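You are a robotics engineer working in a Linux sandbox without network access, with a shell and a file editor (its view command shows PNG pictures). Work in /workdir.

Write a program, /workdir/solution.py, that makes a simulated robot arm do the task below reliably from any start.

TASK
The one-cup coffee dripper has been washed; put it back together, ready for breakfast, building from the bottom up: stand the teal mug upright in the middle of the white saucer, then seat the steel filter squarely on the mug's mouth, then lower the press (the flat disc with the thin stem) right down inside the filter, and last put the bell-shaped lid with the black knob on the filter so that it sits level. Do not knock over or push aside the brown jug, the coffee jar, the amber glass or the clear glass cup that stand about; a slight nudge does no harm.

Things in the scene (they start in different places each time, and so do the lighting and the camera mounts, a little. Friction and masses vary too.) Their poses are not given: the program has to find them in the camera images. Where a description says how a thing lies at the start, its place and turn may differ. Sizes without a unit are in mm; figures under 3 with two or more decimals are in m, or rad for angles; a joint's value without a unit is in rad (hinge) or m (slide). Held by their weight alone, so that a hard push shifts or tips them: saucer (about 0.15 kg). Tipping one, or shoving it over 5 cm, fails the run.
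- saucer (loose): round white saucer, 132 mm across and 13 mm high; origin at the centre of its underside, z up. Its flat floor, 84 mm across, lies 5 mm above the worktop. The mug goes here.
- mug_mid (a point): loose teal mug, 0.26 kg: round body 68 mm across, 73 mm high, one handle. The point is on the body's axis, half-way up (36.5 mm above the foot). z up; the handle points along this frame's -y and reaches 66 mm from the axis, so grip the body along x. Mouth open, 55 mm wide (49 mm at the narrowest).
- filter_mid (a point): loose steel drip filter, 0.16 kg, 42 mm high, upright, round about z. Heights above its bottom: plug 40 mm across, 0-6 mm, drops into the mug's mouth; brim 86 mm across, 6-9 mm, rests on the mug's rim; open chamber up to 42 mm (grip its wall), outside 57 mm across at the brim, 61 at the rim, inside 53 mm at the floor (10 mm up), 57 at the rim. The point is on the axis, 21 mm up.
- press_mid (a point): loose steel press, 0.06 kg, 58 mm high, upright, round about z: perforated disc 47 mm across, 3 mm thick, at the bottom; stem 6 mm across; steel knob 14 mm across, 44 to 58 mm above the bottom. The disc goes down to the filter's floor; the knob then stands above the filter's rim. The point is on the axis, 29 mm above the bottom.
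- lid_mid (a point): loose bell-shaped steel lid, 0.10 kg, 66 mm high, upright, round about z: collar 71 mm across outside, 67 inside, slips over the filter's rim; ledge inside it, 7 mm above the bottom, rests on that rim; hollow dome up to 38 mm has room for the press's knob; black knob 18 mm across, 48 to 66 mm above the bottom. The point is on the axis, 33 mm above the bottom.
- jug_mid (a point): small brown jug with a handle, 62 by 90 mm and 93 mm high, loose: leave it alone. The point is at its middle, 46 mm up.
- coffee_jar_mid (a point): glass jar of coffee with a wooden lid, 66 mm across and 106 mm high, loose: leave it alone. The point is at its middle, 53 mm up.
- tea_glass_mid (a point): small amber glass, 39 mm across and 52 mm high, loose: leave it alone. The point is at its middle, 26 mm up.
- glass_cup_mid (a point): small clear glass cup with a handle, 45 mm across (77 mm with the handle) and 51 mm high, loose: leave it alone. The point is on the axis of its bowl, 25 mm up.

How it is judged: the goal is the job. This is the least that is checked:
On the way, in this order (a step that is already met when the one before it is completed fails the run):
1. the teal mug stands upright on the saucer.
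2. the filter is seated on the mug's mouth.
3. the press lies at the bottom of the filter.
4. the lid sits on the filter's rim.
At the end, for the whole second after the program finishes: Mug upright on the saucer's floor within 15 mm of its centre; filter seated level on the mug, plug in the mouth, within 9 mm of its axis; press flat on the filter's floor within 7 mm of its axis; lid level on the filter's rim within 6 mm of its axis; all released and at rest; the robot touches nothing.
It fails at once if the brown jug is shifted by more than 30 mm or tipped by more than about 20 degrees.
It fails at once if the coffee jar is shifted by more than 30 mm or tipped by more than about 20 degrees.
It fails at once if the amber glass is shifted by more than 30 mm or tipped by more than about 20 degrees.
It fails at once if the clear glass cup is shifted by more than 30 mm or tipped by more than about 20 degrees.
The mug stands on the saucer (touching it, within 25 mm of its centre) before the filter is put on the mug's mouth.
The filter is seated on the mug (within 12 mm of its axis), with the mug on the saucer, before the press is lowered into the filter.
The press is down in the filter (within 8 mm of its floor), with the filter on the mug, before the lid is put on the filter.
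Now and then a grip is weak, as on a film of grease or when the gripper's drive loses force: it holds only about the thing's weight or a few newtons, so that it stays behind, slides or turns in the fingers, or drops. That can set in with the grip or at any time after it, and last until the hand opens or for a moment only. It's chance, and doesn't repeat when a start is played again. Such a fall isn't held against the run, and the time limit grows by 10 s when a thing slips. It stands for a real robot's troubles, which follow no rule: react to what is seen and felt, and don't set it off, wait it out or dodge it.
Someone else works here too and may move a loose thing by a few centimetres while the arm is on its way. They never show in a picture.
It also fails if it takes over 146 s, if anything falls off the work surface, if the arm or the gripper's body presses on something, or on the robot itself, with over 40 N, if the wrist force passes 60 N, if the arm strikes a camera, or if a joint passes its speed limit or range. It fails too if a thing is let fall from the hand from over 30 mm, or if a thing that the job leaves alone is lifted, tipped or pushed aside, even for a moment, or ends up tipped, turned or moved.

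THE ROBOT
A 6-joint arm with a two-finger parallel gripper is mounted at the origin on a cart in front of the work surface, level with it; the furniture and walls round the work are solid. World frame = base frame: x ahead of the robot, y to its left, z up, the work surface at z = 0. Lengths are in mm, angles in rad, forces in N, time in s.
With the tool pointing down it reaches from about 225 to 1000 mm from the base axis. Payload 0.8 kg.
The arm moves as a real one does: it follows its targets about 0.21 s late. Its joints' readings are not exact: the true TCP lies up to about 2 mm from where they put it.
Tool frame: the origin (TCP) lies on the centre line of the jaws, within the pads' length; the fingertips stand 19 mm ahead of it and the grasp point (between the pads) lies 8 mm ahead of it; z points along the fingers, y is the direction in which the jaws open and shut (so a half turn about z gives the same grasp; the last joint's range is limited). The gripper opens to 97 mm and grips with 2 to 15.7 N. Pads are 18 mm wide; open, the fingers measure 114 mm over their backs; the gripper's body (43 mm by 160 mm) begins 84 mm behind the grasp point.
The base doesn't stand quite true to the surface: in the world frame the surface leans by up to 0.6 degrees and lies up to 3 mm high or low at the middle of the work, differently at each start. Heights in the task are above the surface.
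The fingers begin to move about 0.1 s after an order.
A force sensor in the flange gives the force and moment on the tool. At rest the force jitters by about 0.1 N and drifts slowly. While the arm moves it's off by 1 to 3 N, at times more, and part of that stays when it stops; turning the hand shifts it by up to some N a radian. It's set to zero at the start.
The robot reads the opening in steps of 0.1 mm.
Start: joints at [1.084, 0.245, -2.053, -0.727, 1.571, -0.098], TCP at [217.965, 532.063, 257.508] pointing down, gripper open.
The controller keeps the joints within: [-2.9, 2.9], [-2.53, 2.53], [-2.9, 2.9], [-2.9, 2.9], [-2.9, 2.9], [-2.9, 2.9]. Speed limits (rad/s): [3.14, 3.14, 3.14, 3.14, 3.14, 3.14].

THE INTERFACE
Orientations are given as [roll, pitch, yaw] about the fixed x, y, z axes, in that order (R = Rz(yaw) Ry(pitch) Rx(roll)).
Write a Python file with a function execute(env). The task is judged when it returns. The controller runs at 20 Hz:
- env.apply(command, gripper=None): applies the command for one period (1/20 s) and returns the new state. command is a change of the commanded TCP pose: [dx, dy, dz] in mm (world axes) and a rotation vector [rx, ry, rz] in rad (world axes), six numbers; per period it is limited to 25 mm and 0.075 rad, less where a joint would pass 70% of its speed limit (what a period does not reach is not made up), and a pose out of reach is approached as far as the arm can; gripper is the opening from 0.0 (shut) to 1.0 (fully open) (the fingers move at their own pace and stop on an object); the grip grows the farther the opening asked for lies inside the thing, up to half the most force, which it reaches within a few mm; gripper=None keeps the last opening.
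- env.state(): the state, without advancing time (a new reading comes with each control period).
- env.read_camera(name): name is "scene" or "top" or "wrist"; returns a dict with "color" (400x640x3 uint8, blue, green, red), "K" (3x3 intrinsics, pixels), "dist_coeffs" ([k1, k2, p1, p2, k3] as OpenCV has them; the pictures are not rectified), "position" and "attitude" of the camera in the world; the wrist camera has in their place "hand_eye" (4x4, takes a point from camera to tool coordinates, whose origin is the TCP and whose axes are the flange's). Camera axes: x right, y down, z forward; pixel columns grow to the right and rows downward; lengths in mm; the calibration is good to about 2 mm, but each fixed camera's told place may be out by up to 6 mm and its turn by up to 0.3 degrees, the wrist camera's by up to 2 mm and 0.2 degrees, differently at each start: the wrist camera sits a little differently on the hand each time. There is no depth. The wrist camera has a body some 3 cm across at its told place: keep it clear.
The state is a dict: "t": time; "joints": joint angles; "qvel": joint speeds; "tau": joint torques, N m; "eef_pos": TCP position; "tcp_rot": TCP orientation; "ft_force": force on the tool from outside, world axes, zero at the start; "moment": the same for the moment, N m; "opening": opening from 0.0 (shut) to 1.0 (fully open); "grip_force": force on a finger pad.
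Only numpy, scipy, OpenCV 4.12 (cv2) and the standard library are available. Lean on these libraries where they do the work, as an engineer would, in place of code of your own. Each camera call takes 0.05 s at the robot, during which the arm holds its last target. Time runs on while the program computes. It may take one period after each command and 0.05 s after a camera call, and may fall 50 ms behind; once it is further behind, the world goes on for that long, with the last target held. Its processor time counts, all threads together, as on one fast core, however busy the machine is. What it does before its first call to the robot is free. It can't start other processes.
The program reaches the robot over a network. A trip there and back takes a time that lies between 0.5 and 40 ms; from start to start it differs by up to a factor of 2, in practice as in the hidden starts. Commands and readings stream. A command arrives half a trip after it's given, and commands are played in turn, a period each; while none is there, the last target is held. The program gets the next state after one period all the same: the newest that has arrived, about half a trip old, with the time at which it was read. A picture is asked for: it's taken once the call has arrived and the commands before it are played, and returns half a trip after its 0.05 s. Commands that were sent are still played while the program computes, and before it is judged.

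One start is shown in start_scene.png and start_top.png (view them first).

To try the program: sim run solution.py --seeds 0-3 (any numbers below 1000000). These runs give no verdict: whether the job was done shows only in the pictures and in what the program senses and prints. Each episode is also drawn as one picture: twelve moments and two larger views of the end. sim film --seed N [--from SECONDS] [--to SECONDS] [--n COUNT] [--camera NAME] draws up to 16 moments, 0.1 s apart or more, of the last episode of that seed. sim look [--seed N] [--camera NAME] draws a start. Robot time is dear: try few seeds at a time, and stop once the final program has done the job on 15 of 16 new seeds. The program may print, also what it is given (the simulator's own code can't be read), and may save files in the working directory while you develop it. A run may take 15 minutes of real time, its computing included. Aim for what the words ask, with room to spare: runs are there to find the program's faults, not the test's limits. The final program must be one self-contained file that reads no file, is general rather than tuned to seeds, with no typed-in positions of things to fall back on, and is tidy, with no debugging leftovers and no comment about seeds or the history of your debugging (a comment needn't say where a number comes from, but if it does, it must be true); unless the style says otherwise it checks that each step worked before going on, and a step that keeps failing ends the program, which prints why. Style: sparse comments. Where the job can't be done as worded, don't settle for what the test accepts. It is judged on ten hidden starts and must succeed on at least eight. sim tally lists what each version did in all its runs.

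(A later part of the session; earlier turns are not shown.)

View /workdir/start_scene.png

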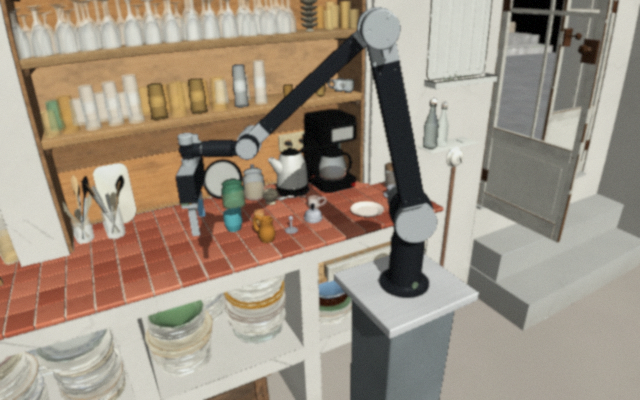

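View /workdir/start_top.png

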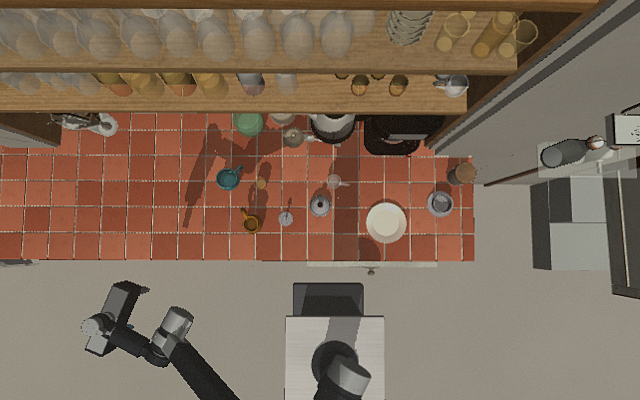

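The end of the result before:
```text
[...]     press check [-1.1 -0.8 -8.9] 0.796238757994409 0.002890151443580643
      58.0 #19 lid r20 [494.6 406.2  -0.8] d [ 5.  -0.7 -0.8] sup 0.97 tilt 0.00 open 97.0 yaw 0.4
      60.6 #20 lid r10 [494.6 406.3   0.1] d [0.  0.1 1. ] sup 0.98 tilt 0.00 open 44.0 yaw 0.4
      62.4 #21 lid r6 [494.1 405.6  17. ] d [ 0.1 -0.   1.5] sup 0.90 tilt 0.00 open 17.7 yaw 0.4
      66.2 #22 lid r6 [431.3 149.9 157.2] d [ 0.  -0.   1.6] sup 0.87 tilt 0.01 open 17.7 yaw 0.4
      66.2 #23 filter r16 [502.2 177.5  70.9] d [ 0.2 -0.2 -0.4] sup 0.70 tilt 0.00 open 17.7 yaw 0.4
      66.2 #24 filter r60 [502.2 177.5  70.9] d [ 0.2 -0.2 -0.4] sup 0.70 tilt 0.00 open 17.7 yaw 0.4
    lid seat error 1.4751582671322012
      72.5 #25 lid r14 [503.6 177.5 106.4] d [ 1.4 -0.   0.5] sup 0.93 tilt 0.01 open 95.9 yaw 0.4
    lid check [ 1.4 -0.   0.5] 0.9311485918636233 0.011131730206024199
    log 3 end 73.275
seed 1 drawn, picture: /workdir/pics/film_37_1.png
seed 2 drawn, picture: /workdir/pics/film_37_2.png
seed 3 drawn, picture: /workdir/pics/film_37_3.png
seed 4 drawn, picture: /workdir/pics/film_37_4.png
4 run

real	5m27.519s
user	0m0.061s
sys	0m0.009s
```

```bash
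cd /workdir; python3 - <<'E'
from show import *
ims=[]
for n,idx in [(1,[0,2,3,6,11,9,18]),(4,[0,3,5,11,16,15,27]),(2,[12,13,22]),(3,[3,6,11,18])]:
    L=load(n);ims+=[draw(view(L,F),F[1],Fit(*F[3:6]),f'{n}:{i} {F[1]} {F[5]:.2f}',480) for i in idx for F in [L['fits'][i]]]
sheet(ims[:12],4);sheet(ims[12:],4,'m2.png')
E
```

View /workdir/m.png

View /workdir/m2.png

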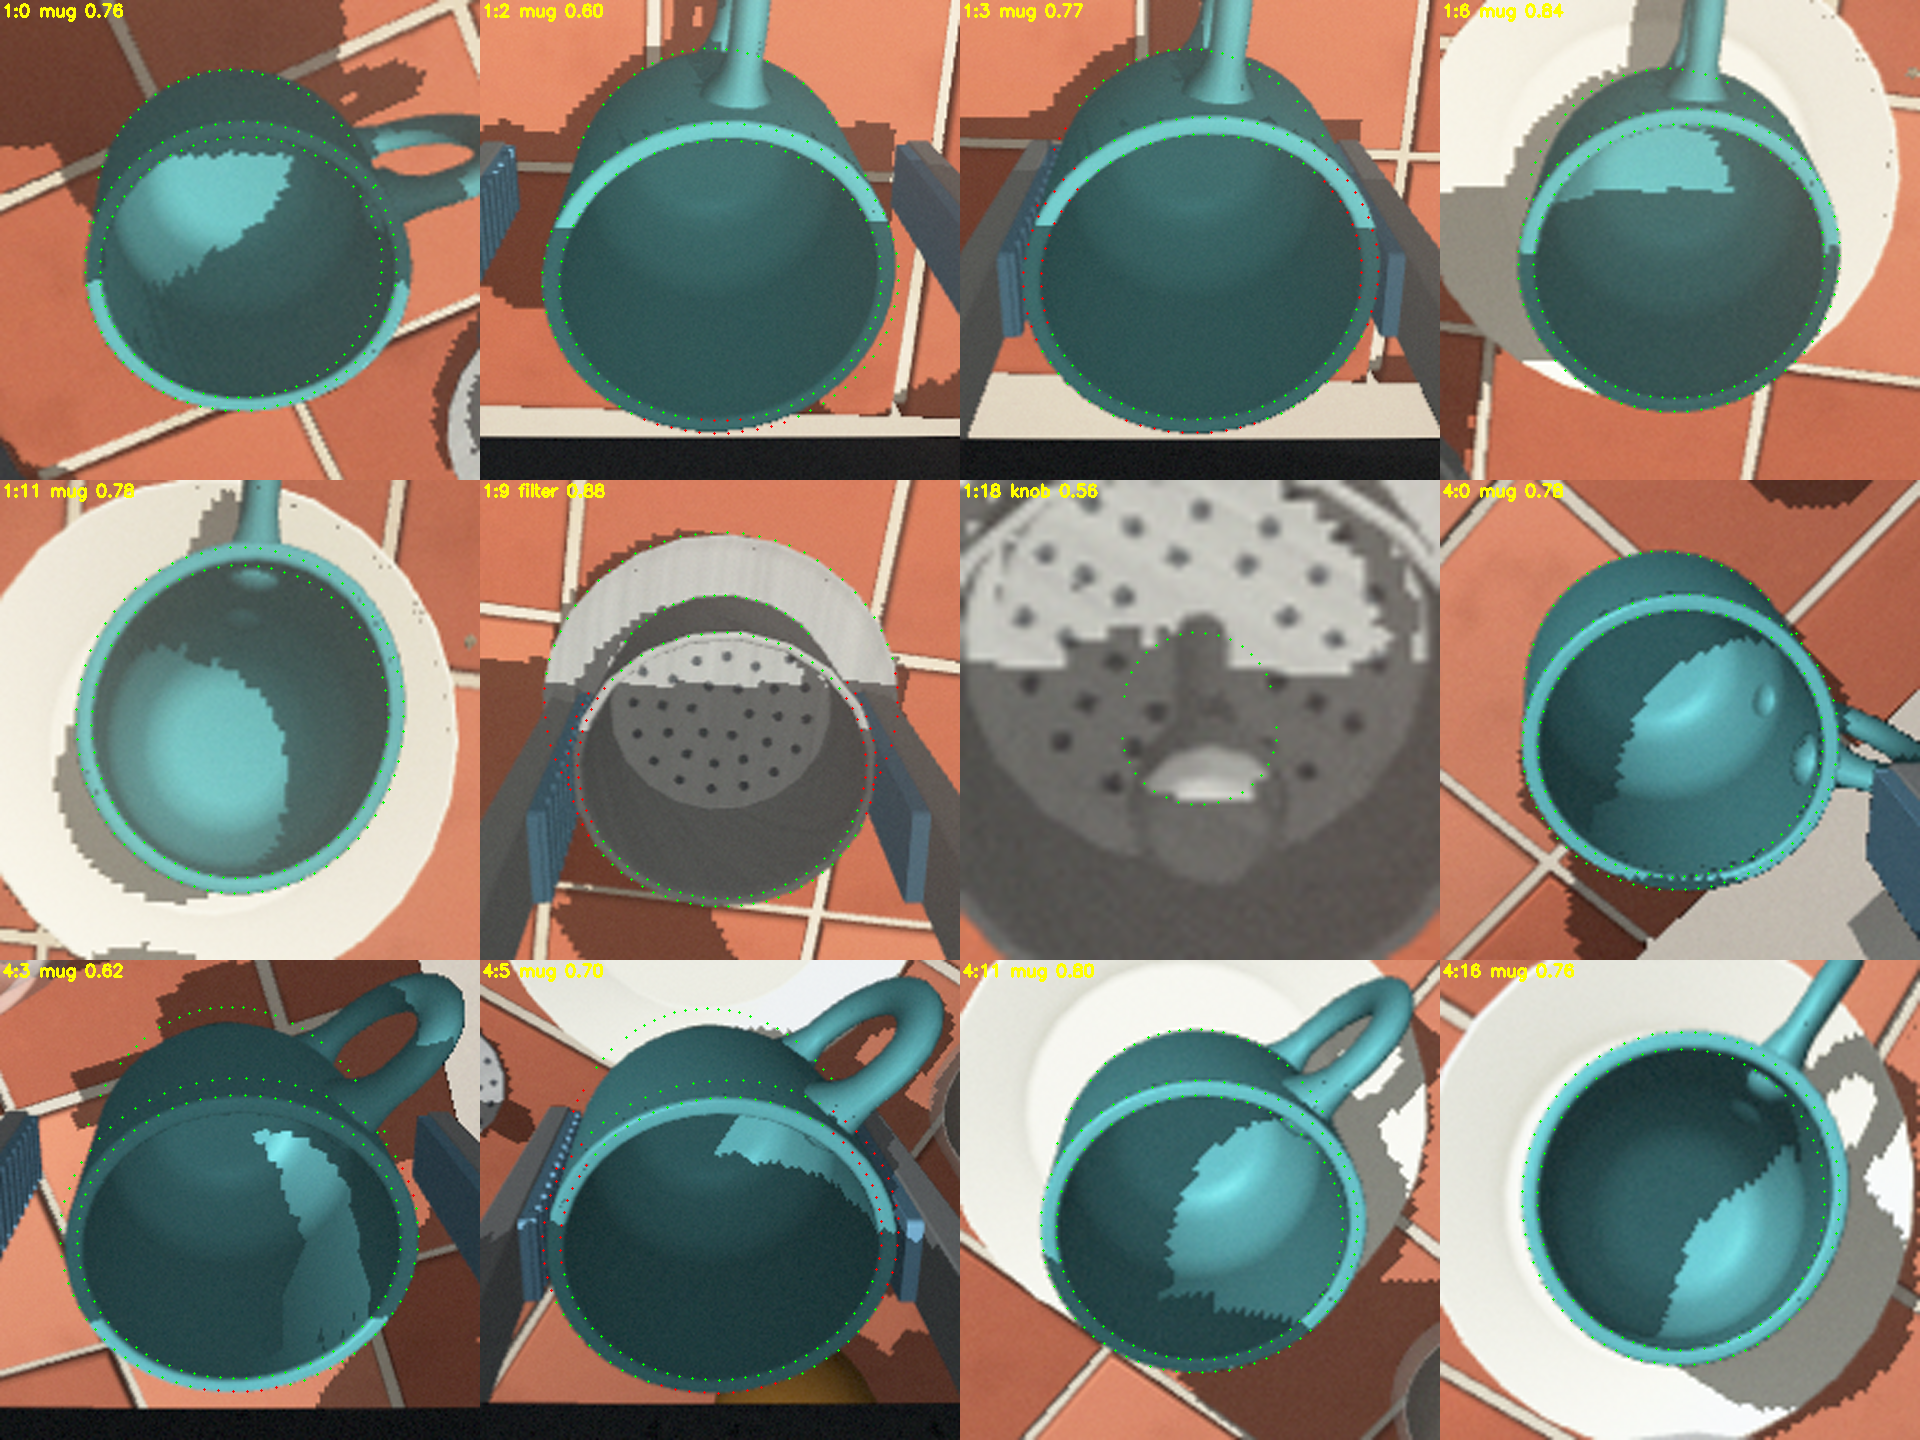

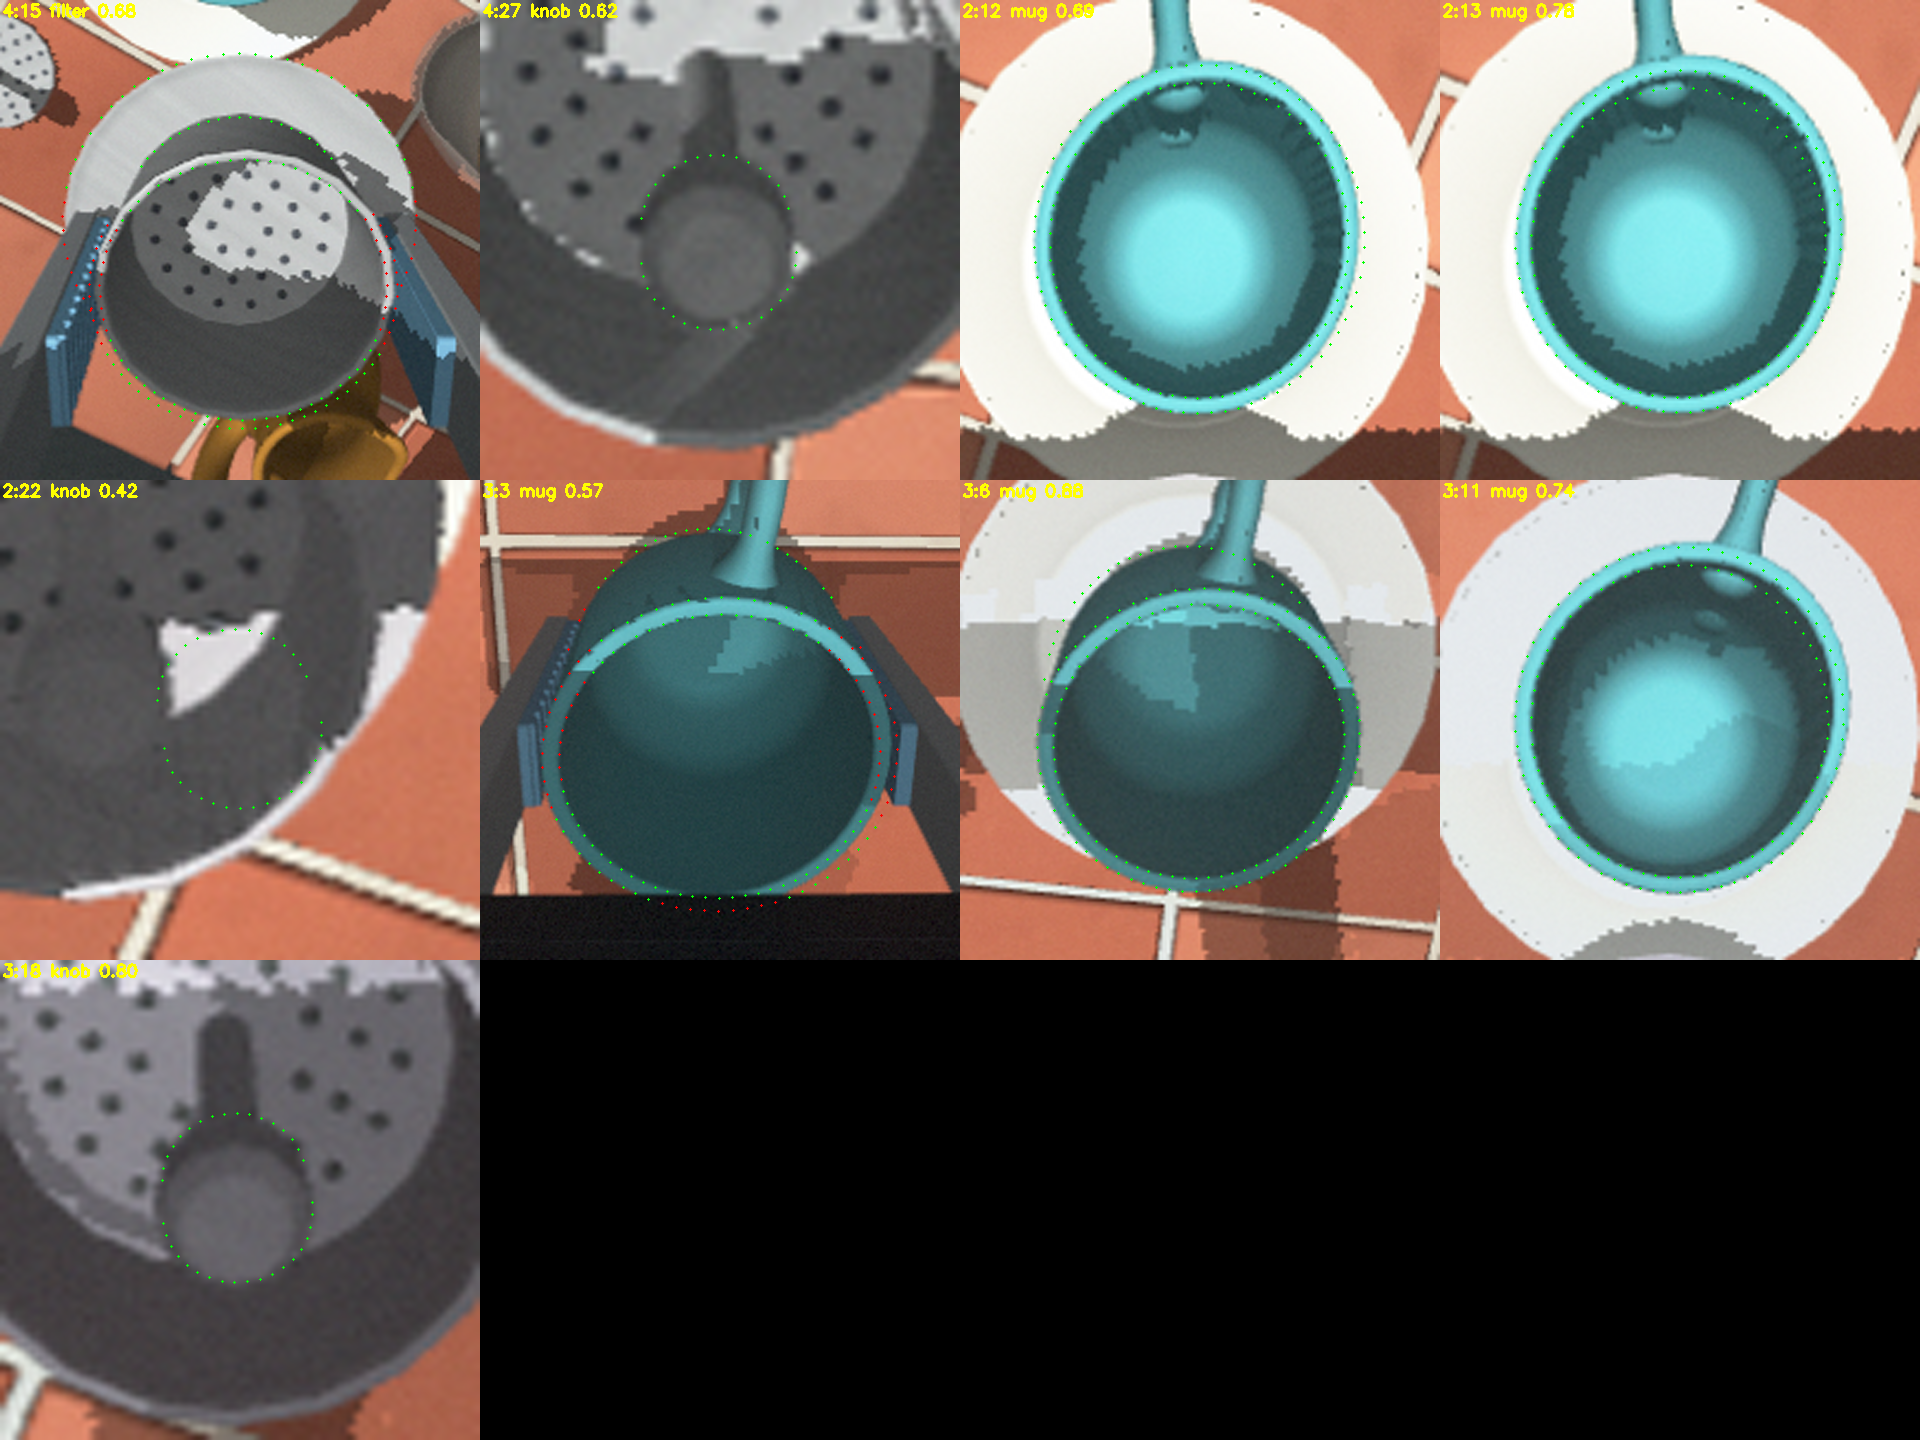

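```bash
cd /workdir; python3 tr.py 1 33.6 37.8 2; python3 - <<'E'
from show import *
np.set_printoptions(precision=1,suppress=True,linewidth=200)
for n,i in [(0,15),(1,11),(4,16),(2,15),(3,11)]:
    L=load(n);F=L['fits'][i];v=view(L,F);h=handle_direction(v,F[3])
    z={0:2.4,1:-1.5,4:-2,2:-3.8,3:.2}[n]+5+72
    a=h+np.linspace(0,2*np.pi,24,endpoint=False);r=np.arange(28,38,.1)
    P=np.dstack([unit(a)[:,None]*r[:,None]+F[3][:2],np.full((24,len(r)),z)]);m=sample(v.image,v.project(P));t=m[...,1]-m[...,2]
    R=r[np.gradient(ndimage.gaussian_filter1d(t,3,axis=1),axis=1).argmin(1)]
    A=np.c_[np.ones(24),np.cos(a-h),np.sin(a-h),np.cos(2*(a-h)),np.sin(2*(a-h))][2:-1];c=np.linalg.lstsq(A,R[2:-1],rcond=None)[0];print(c.round(2).tolist(),R-np.c_[np.cos(a-h),np.sin(a-h)]@c[1:3])
E
```

```text
33.61 [ 547.4 -127.   127.3] dz 0.00 [-5.3 -0.1 -1.1] 59.9 7.9
33.71 [ 555.7 -126.8  127.1] dz 0.00 [-4.1  0.9 -1.5] 59.9 7.9
33.81 [ 558.6 -126.7  127.1] dz 0.00 [-5.   0.  -1.7] 59.9 7.9
33.91 [ 559.2 -126.7  127.2] dz 0.00 [-5.7 -0.4 -1.4] 59.9 7.9
34.01 [ 559.5 -126.7  127.3] dz 0.00 [-5.2 -0.7 -1.7] 59.9 7.9
34.11 [ 559.7 -126.8  127.4] dz -0.05 [-5.4 -0.3 -1.8] 59.9 7.9
34.21 [ 559.9 -126.8  127.4] dz -0.44 [-5.4 -0.5 -1.3] 59.9 7.9
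34.31 [ 560.1 -126.7  127.1] dz -1.76 [-5.6 -0.8 -1.3] 59.9 7.9
34.41 [ 559.9 -126.6  125.6] dz -2.15 [-6.3 -0.  -1.5] 59.9 7.9
34.51 [ 560.7 -126.8  123.4] dz -1.80 [-4.9 -0.2 -1.1] 59.9 7.9
34.61 [ 561.5 -127.1  120.3] dz -0.72 [-5.4 -0.4 -0.7] 59.9 7.9
34.71 [ 562.2 -127.3  117.4] dz 0.19 [-5.6 -1.1 -1.7] 59.9 7.9
34.81 [ 562.5 -127.4  115.7] dz 0.08 [-4.9 -0.3 -1.5] 59.9 7.9
34.91 [ 562.8 -127.5  115.4] dz -0.08 [-4.6 -0.4 -1. ] 59.9 7.9
35.01 [ 561.9 -127.2  114.9] dz -0.40 [-5.5 -1.  -0.8] 59.9 7.9
35.11 [ 561.3 -127.   114.5] dz -0.59 [-5.3 -0.2 -0.6] 59.9 7.9
35.21 [ 560.9 -126.9  113.5] dz -0.50 [-5.4 -0.2 -1. ] 59.9 7.9
35.31 [ 560.6 -126.8  112.3] dz -0.50 [-5.  -0.4 -1.1] 59.9 7.9
35.41 [ 560.5 -126.7  111.2] dz -0.50 [-5.1 -0.3 -1.2] 59.9 7.9
35.51 [ 560.5 -126.7  110.1] dz -0.50 [-5.3 -0.7 -0.9] 59.9 7.9
35.61 [ 560.4 -126.7  109.2] dz -0.50 [-5.3 -0.7 -1.2] 59.9 7.9
35.71 [ 560.4 -126.7  108.2] dz -0.50 [-5.2 -0.7 -0.7] 59.9 7.9
35.81 [ 560.4 -126.7  107.2] dz -0.50 [-5.2 -0.2 -0.6] 59.9 7.9
35.91 [ 560.4 -126.7  106.2] dz -0.50 [-5.4 -0.4 -0.6] 59.9 7.9
36.01 [ 560.4 -126.7  105.2] dz -0.50 [-6.  -0.3 -0.2] 59.9 7.8
36.11 [ 561.  -126.9  105. ] dz -0.50 [-6.6 -0.1  4.8] 59.9 7.8
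36.21 [ 561.5 -127.   104.9] dz 0.00 [-6.8  0.3  8.2] 59.9 7.7
36.31 [ 561.5 -127.   104.9] dz 0.00 [-7.2  0.6  8.2] 59.9 7.7
36.41 [ 561.1 -126.9  104.5] dz 0.00 [-5.4 -1.  -0.3] 62.3 0.0
36.51 [ 560.7 -126.8  104.2] dz 0.00 [-5.4 -0.8 -0.1] 74.8 0.0
36.61 [ 560.5 -126.7  104. ] dz 0.00 [-5.5 -0.6  0.1] 83.7 0.0
36.71 [ 560.3 -126.7  103.9] dz 0.00 [-5.  -0.8  0.2] 84.8 0.0
36.81 [ 560.2 -126.6  103.8] dz 0.00 [-5.1 -0.7  0.2] 84.9 0.0
36.91 [ 560.2 -126.6  103.8] dz 0.69 [-5.1 -0.9  0.5] 85.1 0.0
37.01 [ 560.  -126.5  103.6] dz 2.81 [-5.1 -1.   0.7] 85.1 0.0
37.11 [ 559.2 -126.3  104.1] dz 4.40 [-5.  -0.1 -0.3] 85.1 0.0
37.21 [ 558.5 -126.1  108.7] dz 5.67 [-4.5 -0.5 -0.4] 85.1 0.0
37.31 [ 557.2 -125.6  116.3] dz 4.24 [-4.6  0.3 -0.6] 85.1 0.0
37.41 [ 557.2 -125.6  126.1] dz 2.25 [-5.1  1.1  1.1] 85.1 0.0
37.51 [ 558.9 -126.2  135.9] dz 0.68 [-4.2 -0.1  1.1] 85.1 0.0
37.61 [ 559.8 -126.5  142.2] dz -0.35 [-4.8  0.1  0.4] 85.1 0.0
37.71 [ 560.1 -126.6  144.8] dz -0.07 [-5.3 -0.1 -0.1] 85.1 0.0
[32.49, 0.53, -0.27, 0.32, -0.5] [28.1 32.4 32.  31.7 31.9 32.1 32.4 32.7 32.8 32.9 32.8 32.9 32.8 32.5 32.5 32.2 31.9 31.9 31.9 32.1 32.8 33.2 33.4 33.4]
[32.52, 0.42, -0.2, 0.38, -0.54] [28.2 32.4 31.9 31.8 31.8 32.  32.5 32.6 32.9 33.  32.8 33.  32.8 32.7 32.7 32.2 31.9 31.8 31.8 32.2 32.7 33.4 33.5 33.5]
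[32.5, 0.54, -0.45, 0.37, -0.44] [28.6 32.5 32.  31.8 31.9 32.2 32.5 32.5 32.8 32.8 32.7 32.8 32.9 32.8 32.4 32.4 31.9 31.8 31.8 32.2 32.6 33.2 33.4 33.6]
[32.48, 0.65, -0.35, 0.4, -0.51] [28.3 32.4 31.9 31.8 31.9 32.  32.3 32.6 32.7 32.8 32.8 32.8 32.9 32.8 32.5 32.2 31.6 31.6 32.  32.2 32.7 33.4 33.3 33.4]
[32.47, 0.68, -0.31, 0.41, -0.53] [28.4 32.3 31.9 31.7 31.7 32.  32.4 32.6 32.7 32.9 32.8 32.8 32.8 32.7 32.7 32.2 31.7 31.7 31.7 32.2 32.7 33.3 33.5 33.5]
```

```bash
cd /workdir; python3 - <<'E'
s=open('part_vision.py').read()
def rep(a,b):
    global s
    assert s.count(a)==1,(s.count(a),a); s=s.replace(a,b)
rep('''(32.4, 72.6)),), ((32.4, 72.6), (29.3, 72.6))),''','''(32.5, 72.6)),), blur=2.2),''')
rep('''    rims: tuple = ()    # further rings that show as edges
''','''    rims: tuple = ()    # further rings that show as edges
    blur: float = 1.0   # widens the match for a thing that is not quite round
''')
rep('''PRESS_KNOB = Kind(7, 58, (0, 0), (7, 58), KINDS["press"].solids[1:])

''','')
a=s.index('def nearest_edges');b=s.index('def handle_direction')
s=s[:a]+'''def nearest_edges(view, uv, normals, outer, width):
    """Offset along each normal to a strong edge close by, and that edge's strength from 0 to 1."""
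    offsets = np.arange(-8, 8.1, 0.5)
    colours = sample(view.image, uv[:, None] + offsets[:, None] * normals[:, None])
    profile = colours @ OPPONENT.T
    slope, hue = (np.linalg.norm(ndimage.gaussian_filter1d(p, sigma, axis=1, order=1), axis=-1) * 2
                  for p, sigma in ((profile, 1.2), (tint_of(colours), 1.6)))
    slope /= profile[..., 0].mean(1, keepdims=True) + 30
    before, here, after = slope[:, :-2], slope[:, 1:-1], slope[:, 2:]
    peaks = (here >= before) & (here > after) & (here > 0.025)
    # The tint tends to change across the silhouette, and does not within a thing.
    hue = np.clip(hue[:, 1:-1] / 0.04 - 0.25, 0, 1)
    peaks = peaks * np.where(outer[:, None], 1, 1 - hue)
    merit = peaks * np.sqrt(here) * (1 + 2 * hue * outer[:, None]) * np.exp(-0.5 * (offsets[1:-1] / width) ** 2)
    at = np.arange(len(uv)), merit.argmax(1)
    shift = 0.25 * (before[at] - after[at]) / np.minimum(before[at] - 2 * here[at] + after[at], -1e-6)
    return offsets[1:-1][at[1]] + np.clip(shift, -0.25, 0.25), peaks[at] * np.minimum(here[at] / 0.1, 1)


def refine(view, kind, start, rise, lean):
    """Robust Gauss-Newton fit of the outline to the edges."""
    change = np.zeros(5)
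    prior = np.diag(1 / np.square([30, 30, rise + 0.02, lean, lean]))
    for width in (4.5, 3.5, 3, 2.5, 2, 1.5, 1.2, 1.2):
        width = max(width, 1.4 * kind.blur - 0.2)
        position, attitude = start + change[:3], Rotation.from_rotvec([*change[3:], 0]).as_matrix()
        points, uv, normals, outer = project_outline(view, kind, position, attitude)
        seen = view.shows(uv[:, None])[:, 0]
        error, strength = nearest_edges(view, uv, normals, outer, width)
        weight = seen * strength / (1 + (error / (0.45 * width)) ** 2) ** 2
        slopes = ((view.project(points[:, None] + 0.1 * np.eye(3)) - uv[:, None]) @ normals[..., None])[..., 0] * 10
        J = np.c_[slopes, np.cross(points - position, slopes)[:, :2]]
        step = np.linalg.solve(J.T @ (weight[:, None] * J) + prior, J.T @ (weight * error) - prior @ change)
        change += step / max(1, np.linalg.norm(step / (6, 6, 6, 0.1, 0.1)))
    counts = np.where(outer, 1, 0.3)  # inner edges fade in shadow
    on_edge = np.sqrt(strength) * np.clip(2 - abs(error) / (0.75 * kind.blur), 0, 1)
    support = (counts * seen * on_edge).sum() / max((counts * seen).sum(), 0.4 * counts.sum())
    return Fit(start + change[:3], attitude[:, 2], support)


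def fit_outline(view, kind, guess, reach, rise, lean=0.003):
    """Best fit within about `reach` sideways and `rise` in height of the guess; `lean` frees the tilt."""
    fits = [refine(view, kind, start, rise, lean) for start in candidates(view, kind, guess, reach, rise)]
    return max(fits, key=lambda fit: fit.support)


'''+s[b:]
rep("for dz in np.arange(-(rise // 6), rise // 6 + 1) * 6:","for dz in np.arange(-(rise // 4), rise // 4 + 1) * 4:")
rep("[:4]]","[:5]]")
rep("(0, 21), (-90, 90), (-90, -84)","(0, 23), (-90, 90), (-90, -84)")
open('part_vision.py','w').write(s)
E
python3 mk.py; sed -i 's/KINDS.get(n,PRESS_KNOB)/KINDS[n]/' show.py
cat > refit.py <<'E'
from show import *
np.set_printoptions(precision=1,suppress=True)
for n in sys.argv[1:]:
  L=load(n);print('run',n)
  for i,F in enumerate(L['fits']):
    if F[1]=='knob' or F[7]==60:continue
    v=wrist_view(*L['shots'][F[0]][1:]) if F[7]!=16 else view(L,F)
    k=KINDS[F[1]];kw=dict(rise=8 if F[7]==20 else 4,**{a:b for a,b in F[9].items() if a=='lean' and F[1]!='mug'});f=fit_outline(v,k,F[2],F[7],**kw);g=fit_outline(v,k,F[2]+(26,14,0),10,**kw)
    print(i,F[1],F[7],f.position,f.position-F[2],'%.2f was %.2f false %.2f tilt %.2f'%(f.support,F[5],g.support,f.tilt))
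E
python3 refit.py 0 1 2 3 4
```

```text
run 0
0 mug 20 [628.3 304.7   4.2] [-4.  -0.9  4.2] 0.96 was 0.67 false 0.47 tilt 0.00
2 mug 20 [628.  305.1   4.7] [-0.9  1.2  4.1] 0.94 was 0.67 false 0.49 tilt 0.00
4 mug 10 [628.8 305.3   1.4] [-0.   0.6  0.8] 0.90 was 0.73 false 0.64 tilt 0.00
5 mug 6 [628.4 306.8  19.2] [0.4 1.4 1.2] 0.96 was 0.62 false 0.71 tilt 0.00
6 mug 6 [599.3 136.9  31. ] [1.3 0.5 1. ] 0.94 was 0.62 false 0.48 tilt 0.00
7 saucer 16 [543.9 186.8   2.4] [-2.5 -2.1  2.4] 0.95 was 0.95 false 0.20 tilt 0.00
8 mug 6 [596.  134.3  33.3] [1.1 0.6 1.1] 0.92 was 0.61 false 0.47 tilt 0.00
9 saucer 16 [544.  186.9   2.4] [0.  0.1 0. ] 0.94 was 0.94 false 0.13 tilt 0.00
10 mug 14 [544.4 187.8   7.8] [0.4 0.9 0.4] 0.93 was 0.64 false 0.32 tilt 0.00
11 filter 20 [ 375.  -351.4   -0.5] [-2.8 -4.4 -0.5] 0.87 was 0.78 false 0.25 tilt 0.00
12 filter 10 [ 375.2 -351.2    0.1] [0.1 0.3 0.7] 0.85 was 0.70 false 0.18 tilt 0.00
13 filter 6 [ 375.5 -350.2   16.3] [ 0.7  0.3 -0.3] 0.84 was 0.73 false 0.23 tilt 0.02
14 filter 6 [573.4 109.5  95.9] [ 0.7  0.2 -0.4] 0.87 was 0.58 false 0.20 tilt 0.01
15 mug 16 [544.5 187.3   6.5] [-0.6  0.2  0.1] 0.97 was 0.76 false 0.41 tilt 0.00
16 filter 14 [546.1 187.8  73.6] [1.8 0.4 0. ] 0.87 was 0.82 false 0.18 tilt 0.02
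17 press 20 [514.4  19.5  -0.2] [-2.7 -3.1 -0.2] 0.94 was 0.88 false 0.37 tilt 0.00
18 press 10 [514.7  19.7   1. ] [0.2 0.2 1.3] 0.96 was 0.90 false 0.35 tilt 0.00
19 press 6 [514.6  19.6  16.8] [ 0.9 -0.4 -0.3] 0.97 was 0.94 false 0.35 tilt 0.01
20 press 6 [568.7 127.4 135.6] [ 0.9 -0.1  1.5] 0.98 was 0.95 false 0.31 tilt 0.00
21 filter 16 [545.9 188.6  73.3] [-0.1  0.8 -0.3] 0.75 was 0.71 false 0.27 tilt 0.00
22 press 14 [542.8 192.6  83. ] [-3.1  4.  -0.7] 0.56 was 0.52 false 0.38 tilt 0.03
23 lid 20 [ 550.9 -158.1    0.3] [-3.  -5.   0.3] 0.94 was 0.73 false 0.14 tilt 0.00
24 lid 10 [ 550.9 -157.8    1.6] [ 0.1 -0.3 -1.3] 0.93 was 0.79 false 0.24 tilt 0.00
25 lid 6 [ 550.7 -157.1   16. ] [ 0.8 -0.4 -2.5] 0.90 was 0.85 false 0.24 tilt 0.02
26 lid 6 [572.2 116.8 153.7] [ 0.7 -0.3 -2.1] 0.91 was 0.82 false 0.28 tilt 0.01
27 filter 16 [546.1 188.8  72.8] [ 0.2  0.1 -0.8] 0.74 was 0.72 false 0.28 tilt 0.00
28 lid 14 [547.7 189.  108.5] [1.7 0.2 0.5] 0.88 was 0.72 false 0.24 tilt 0.01
run 1
0 mug 20 [427.3 495.    0.6] [ 4.3 -8.   0.6] 0.96 was 0.76 false 0.43 tilt 0.00
1 mug 20 [427.3 495.9  -0.9] [2.1 2.6 3.8] 0.95 was 0.84 false 0.28 tilt 0.00
2 mug 10 [426.1 496.1  -1.8] [-1.6  0.3 -2.1] 0.88 was 0.60 false 0.22 tilt 0.00
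3 mug 6 [425.7 497.   13.3] [-1.3  1.8 -0.8] 0.79 was 0.77 false 0.32 tilt 0.00
4 mug 6 [ 476.8 -118.1   56.7] [-1.4  1.6 -0.7] 0.77 was 0.75 false 0.28 tilt 0.00
5 saucer 16 [ 556.3 -121.2   -1.5] [  4.8 -10.2  -1.5] 0.98 was 0.98 false 0.14 tilt 0.00
6 mug 14 [ 559.2 -125.3    3.6] [ 2.9 -4.1  0.1] 0.96 was 0.84 false 0.39 tilt 0.00
7 filter 20 [492.1 383.5  -1.9] [ 5.  -6.5 -1.9] 0.89 was 0.91 false 0.21 tilt 0.00
8 filter 10 [491.9 383.5  -1. ] [-0.3  0.   0.8] 0.89 was 0.88 false 0.20 tilt 0.00
9 filter 6 [491.4 384.5  15.8] [-0.6  1.2  0.9] 0.92 was 0.88 false 0.16 tilt 0.01
10 filter 6 [ 473.9 -129.3   93.5] [-0.6  1.2  0.8] 0.93 was 0.89 false 0.24 tilt 0.02
11 mug 16 [ 559.4 -125.8    3.3] [ 2.  -4.2 -0.4] 0.96 was 0.78 false 0.34 tilt 0.00
12 filter 14 [ 561.  -126.    69.6] [ 1.8 -0.4  0.3] 0.90 was 0.90 false 0.33 tilt 0.01
13 press 20 [431.5 191.9  -3. ] [ 4.  -7.6 -3. ] 0.93 was 0.93 false 0.25 tilt 0.00
14 press 10 [431.4 192.   -2. ] [-0.1  0.2  1. ] 0.97 was 0.96 false 0.26 tilt 0.00
15 press 6 [430.9 192.7  16.1] [-0.2  1.1  2.6] 0.96 was 0.94 false 0.22 tilt 0.02
16 press 6 [ 497.7 -131.1  130.6] [-0.1  1.1  2.4] 0.97 was 0.95 false 0.40 tilt 0.01
17 filter 16 [ 561.8 -126.4   69.6] [ 0.8 -0.3 -0.1] 0.87 was 0.86 false 0.24 tilt 0.00
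19 lid 20 [437.4 -42.7  -0.7] [ 2.4 -8.4 -0.7] 0.92 was 0.93 false 0.24 tilt 0.00
20 lid 10 [437.4 -42.4   0.2] [0.  0.3 1. ] 0.94 was 0.96 false 0.25 tilt 0.00
21 lid 6 [436.4 -41.2  17.6] [0.2 1.2 1.8] 0.89 was 0.89 false 0.22 tilt 0.01
22 lid 6 [ 485.7 -123.   156.7] [0.3 1.  1.3] 0.89 was 0.90 false 0.30 tilt 0.03
23 filter 16 [ 562.3 -126.4   69.2] [ 0.5 -0.1 -0.3] 0.86 was 0.86 false 0.32 tilt 0.00
24 lid 14 [ 563.1 -126.7  104.7] [ 0.7 -0.2  0.5] 0.89 was 0.90 false 0.30 tilt 0.00
run 2
0 mug 20 [409.8 183.2  -3.1] [-12.4  25.   -3.1] 0.99 was 0.35 false 0.55 tilt 0.00
2 mug 20 [409.4 182.9  -3.4] [-0.4 -0.3 -0.7] 0.99 was 0.81 false 0.30 tilt 0.00
3 mug 10 [408.6 182.6  -4.4] [-0.3 -0.3 -0.7] 0.90 was 0.71 false 0.23 tilt 0.00
4 mug 6 [408.5 182.3  11.1] [ 0.7 -0.1 -0.4] 0.89 was 0.67 false 0.29 tilt 0.00
5 mug 6 [ 412.2 -152.8   29. ] [ 0.8 -0.2 -0.4] 0.78 was 0.69 false 0.48 tilt 0.00
6 saucer 16 [ 478.1 -114.4   -3.8] [ 1.2  4.2 -3.8] 0.99 was 0.99 false 0.13 tilt 0.00
7 mug 14 [ 479.3 -115.1    1. ] [ 1.2 -0.7 -0.2] 0.97 was 0.81 false 0.41 tilt 0.00
8 filter 20 [416.2 393.5  -3. ] [ 1.2  3.6 -3. ] 0.84 was 0.84 false 0.25 tilt 0.00
9 filter 10 [415.9 393.2  -2.7] [-0.4 -0.3  0.3] 0.81 was 0.82 false 0.18 tilt 0.00
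10 filter 6 [414.9 392.6  13.7] [-0.5 -0.5  0.8] 0.87 was 0.86 false 0.18 tilt 0.04
11 filter 6 [ 399.7 -143.5   91.7] [-0.5 -0.4  0.9] 0.79 was 0.81 false 0.23 tilt 0.04
12 mug 16 [ 479.5 -116.1    0.5] [ 1.  -1.1 -1.3] 0.95 was 0.69 false 0.38 tilt 0.00
14 filter 6 [ 401.  -144.6   87.1] [-0.5 -0.4  0.8] 0.82 was 0.80 false 0.25 tilt 0.04
15 mug 16 [ 479.3 -115.9   -0.1] [0.6 0.1 2.7] 0.97 was 0.75 false 0.44 tilt 0.00
16 filter 14 [ 480.2 -116.1   68. ] [ 1.5 -0.2  2.2] 0.82 was 0.84 false 0.33 tilt 0.02
17 press 20 [574.3 -32.7  -3.2] [-0.1  2.  -3.2] 0.95 was 0.95 false 0.36 tilt 0.00
18 press 10 [574.3 -32.7  -2.7] [0.  0.  0.8] 0.91 was 0.91 false 0.32 tilt 0.00
19 press 6 [573.5 -32.6  13.3] [-0.  -0.2  1.4] 0.95 was 0.95 false 0.30 tilt 0.00
20 press 6 [ 419.4 -138.4  125.2] [-0.4 -0.3 -0.6] 0.97 was 0.96 false 0.35 tilt 0.02
21 filter 16 [ 480.7 -116.3   66.9] [ 0.5 -0.2 -1.2] 0.71 was 0.70 false 0.21 tilt 0.00
23 lid 20 [452.3  37.1  -3. ] [ 2.6  4.5 -3. ] 0.86 was 0.91 false 0.26 tilt 0.00
24 lid 10 [452.   37.2  -2.5] [-0.4 -0.1  0.4] 0.81 was 0.83 false 0.24 tilt 0.00
25 lid 6 [450.8  37.1  13.8] [-0.3 -0.3  0.7] 0.86 was 0.89 false 0.26 tilt 0.01
26 lid 6 [ 409.5 -142.4  151. ] [ 0.2 -0.3  0.7] 0.88 was 0.86 false 0.31 tilt 0.01
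27 filter 16 [ 480.7 -116.5   66.4] [-0.  -0.2 -0.6] 0.63 was 0.63 false 0.24 tilt 0.00
29 lid 14 [ 482.  -116.6  102.9] [ 1.3 -0.1  1.4] 0.68 was 0.69 false 0.31 tilt 0.02
run 3
0 mug 20 [ 482.7 -145.1    0.6] [ 6.7 -2.5  0.6] 1.00 was 0.76 false 0.50 tilt 0.00
1 mug 20 [ 482.7 -145.3    0.8] [ 0.3 -0.1  1.3] 0.97 was 0.86 false 0.43 tilt 0.00
2 mug 10 [ 482.2 -145.2    1. ] [-0.9  0.  -0.9] 0.86 was 0.60 false 0.43 tilt 0.00
3 mug 6 [ 481.5 -145.3   17.1] [-0.7 -0.6 -0.2] 0.74 was 0.57 false 0.37 tilt 0.00
4 mug 6 [419.8 173.3  29.9] [-0.6 -1.   0.1] 0.84 was 0.66 false 0.44 tilt 0.00
5 saucer 16 [498.5 176.9   0.2] [ 6.4 -4.5  0.2] 1.00 was 1.00 false 0.21 tilt 0.00
6 mug 14 [500.5 177.7   5.8] [2.1 0.8 0.6] 0.97 was 0.88 false 0.44 tilt 0.00
7 filter 20 [ 421.1 -268.6    0.9] [ 6.  -5.9  0.9] 0.94 was 0.94 false 0.23 tilt 0.00
8 filter 10 [ 421.  -268.2    1.6] [-0.1  0.3  0.6] 0.92 was 0.93 false 0.20 tilt 0.00
9 filter 6 [ 420.2 -268.5   17.7] [-0.2 -0.3  0.4] 0.95 was 0.94 false 0.20 tilt 0.01
10 filter 6 [418.  160.6  95.2] [-0.2 -0.3  0.5] 0.95 was 0.94 false 0.29 tilt 0.02
11 mug 16 [499.4 177.6   1. ] [ 0.4 -3.6 -4.6] 0.94 was 0.74 false 0.45 tilt 0.00
12 filter 14 [501.1 177.5  71.1] [1.4 0.1 1.4] 0.90 was 0.91 false 0.36 tilt 0.01
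13 press 20 [581.  -62.2  -2.5] [ 6.5 -2.6 -2.5] 0.95 was 0.95 false 0.27 tilt 0.00
14 press 10 [580.8 -62.3  -2.1] [-0.1 -0.1  0.8] 0.97 was 0.97 false 0.23 tilt 0.00
15 press 6 [580.6 -62.6  15.9] [0.2 0.  2.5] 0.97 was 0.97 false 0.27 tilt 0.02
16 press 6 [441.4 153.5 129.7] [-0.2 -0.3  0.2] 0.94 was 0.93 false 0.41 tilt 0.00
17 filter 16 [501.9 177.7  71. ] [ 0.7  0.1 -0.2] 0.73 was 0.72 false 0.25 tilt 0.00
19 lid 20 [494.6 406.2  -0.8] [ 5.  -0.7 -0.8] 0.95 was 0.97 false 0.23 tilt 0.00
20 lid 10 [494.6 406.3   0.2] [0.  0.1 1.1] 0.95 was 0.98 false 0.11 tilt 0.00
21 lid 6 [494.  405.5  16.7] [-0.  -0.1  1.2] 0.89 was 0.90 false 0.18 tilt 0.01
22 lid 6 [431.3 149.9 156.9] [ 0.  -0.   1.3] 0.87 was 0.87 false 0.34 tilt 0.00
23 filter 16 [502.2 177.5  70.9] [ 0.2 -0.2 -0.4] 0.70 was 0.70 false 0.28 tilt 0.00
25 lid 14 [503.6 177.5 106.4] [ 1.4 -0.1  0.5] 0.91 was 0.93 false 0.34 tilt 0.01
run 4
0 mug 20 [ 482.5 -395.    -4.3] [ 12.2 -13.   -4.3] 0.99 was 0.78 false 0.42 tilt 0.00
1 mug 20 [ 482.5 -394.8   -5.4] [ 0.3  0.1 -0. ] 0.97 was 0.78 false 0.42 tilt 0.00
2 mug 20 [ 481.6 -393.4   -5.4] [-0.4  1.3  1.1] 0.95 was 0.80 false 0.53 tilt 0.00
3 mug 10 [ 481.5 -393.2   -4.2] [-1.4  0.6 -1.1] 0.89 was 0.62 false 0.45 tilt 0.00
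4 mug 6 [ 482.2 -391.8   10.3] [-4.2  1.4 -3.5] 0.94 was 0.67 false 0.49 tilt 0.00
5 mug 6 [512.3  82.9  26.2] [-3.7 -2.4 -3.4] 0.94 was 0.70 false 0.37 tilt 0.00
6 saucer 16 [571.7 117.7  -1.6] [-6.9 -4.1 -1.6] 0.95 was 0.95 false 0.12 tilt 0.00
7 mug 6 [510.3  69.1  95.1] [-3.5 -3.  -3.5] 0.93 was 0.70 false 0.35 tilt 0.00
8 saucer 16 [572.3 117.3  -1.9] [ 0.6 -0.3 -0.4] 1.00 was 1.00 false 0.21 tilt 0.00
9 mug 6 [510.1  68.8  94.7] [-3.6 -2.9 -3.6] 0.93 was 0.69 false 0.37 tilt 0.00
10 saucer 16 [572.3 117.4  -2. ] [0.1 0.  0. ] 1.00 was 1.00 false 0.19 tilt 0.00
11 mug 14 [571.2 113.5   3.5] [-1.2 -3.9  0.5] 0.95 was 0.80 false 0.37 tilt 0.00
12 filter 20 [ 548.3 -137.6   -3.5] [-5.6 -3.8 -3.5] 0.91 was 0.92 false 0.24 tilt 0.00
13 filter 10 [ 548.  -137.4   -3.2] [-0.2  0.2  0.5] 0.95 was 0.95 false 0.22 tilt 0.00
14 filter 6 [ 547.7 -138.2   12.7] [ 0.  -0.5 -2. ] 0.95 was 0.64 false 0.20 tilt 0.00
15 filter 6 [500.1  71.6 109.7] [ 0.2 -0.4 -1.9] 0.90 was 0.68 false 0.21 tilt 0.00
16 mug 16 [570.8 112.9   1.9] [-0.1 -0.6 -0. ] 0.95 was 0.76 false 0.50 tilt 0.00
17 filter 6 [499.4  71.9 106.9] [ 0.2 -0.4 -1.8] 0.90 was 0.63 false 0.21 tilt 0.00
18 mug 16 [570.9 112.8   1.7] [ 0.2 -0.4  1.1] 0.93 was 0.75 false 0.48 tilt 0.00
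19 filter 6 [499.4  71.9 106.8] [ 0.2 -0.4 -1.8] 0.90 was 0.62 false 0.22 tilt 0.01
20 mug 16 [570.9 112.8   1.8] [ 0.2 -0.3  1.1] 0.93 was 0.74 false 0.49 tilt 0.00
21 filter 14 [572.3 112.8  69.2] [ 1.6 -0.3  1.5] 0.92 was 0.93 false 0.30 tilt 0.02
22 press 20 [464.7 161.6  -3.3] [-5.1 -2.9 -3.3] 0.98 was 0.98 false 0.31 tilt 0.00
23 press 10 [464.3 161.9  -2.5] [-0.4  0.2  0.8] 0.98 was 0.98 false 0.28 tilt 0.00
24 press 6 [463.7 159.4  13.9] [-0.9 -0.5 -1. ] 0.97 was 0.97 false 0.29 tilt 0.00
25 press 6 [508.8 104.9 128.4] [-0.6 -0.5 -1.2] 0.96 was 0.95 false 0.32 tilt 0.01
26 filter 16 [572.2 113.3  68.7] [-0.1  0.4 -0.7] 0.78 was 0.77 false 0.27 tilt 0.00
28 lid 20 [473.5 346.7  -0.1] [-5.9 -3.  -0.1] 0.94 was 0.95 false 0.18 tilt 0.00
29 lid 10 [473.3 346.7   0.6] [-0.2 -0.   0.6] 0.88 was 0.92 false 0.18 tilt 0.00
30 lid 6 [471.8 345.6  16.5] [-0.1 -0.3  0.6] 0.92 was 0.94 false 0.21 tilt 0.01
31 lid 6 [496.2 105.6 154.6] [ 0.  -0.3  0.4] 0.90 was 0.94 false 0.36 tilt 0.01
32 filter 16 [572.6 113.2  69. ] [ 0.4 -0.1  0.1] 0.79 was 0.79 false 0.29 tilt 0.00
33 lid 14 [573.6 112.9 104.6] [ 1.  -0.3  0.6] 0.82 was 0.84 false 0.35 tilt 0.02
```

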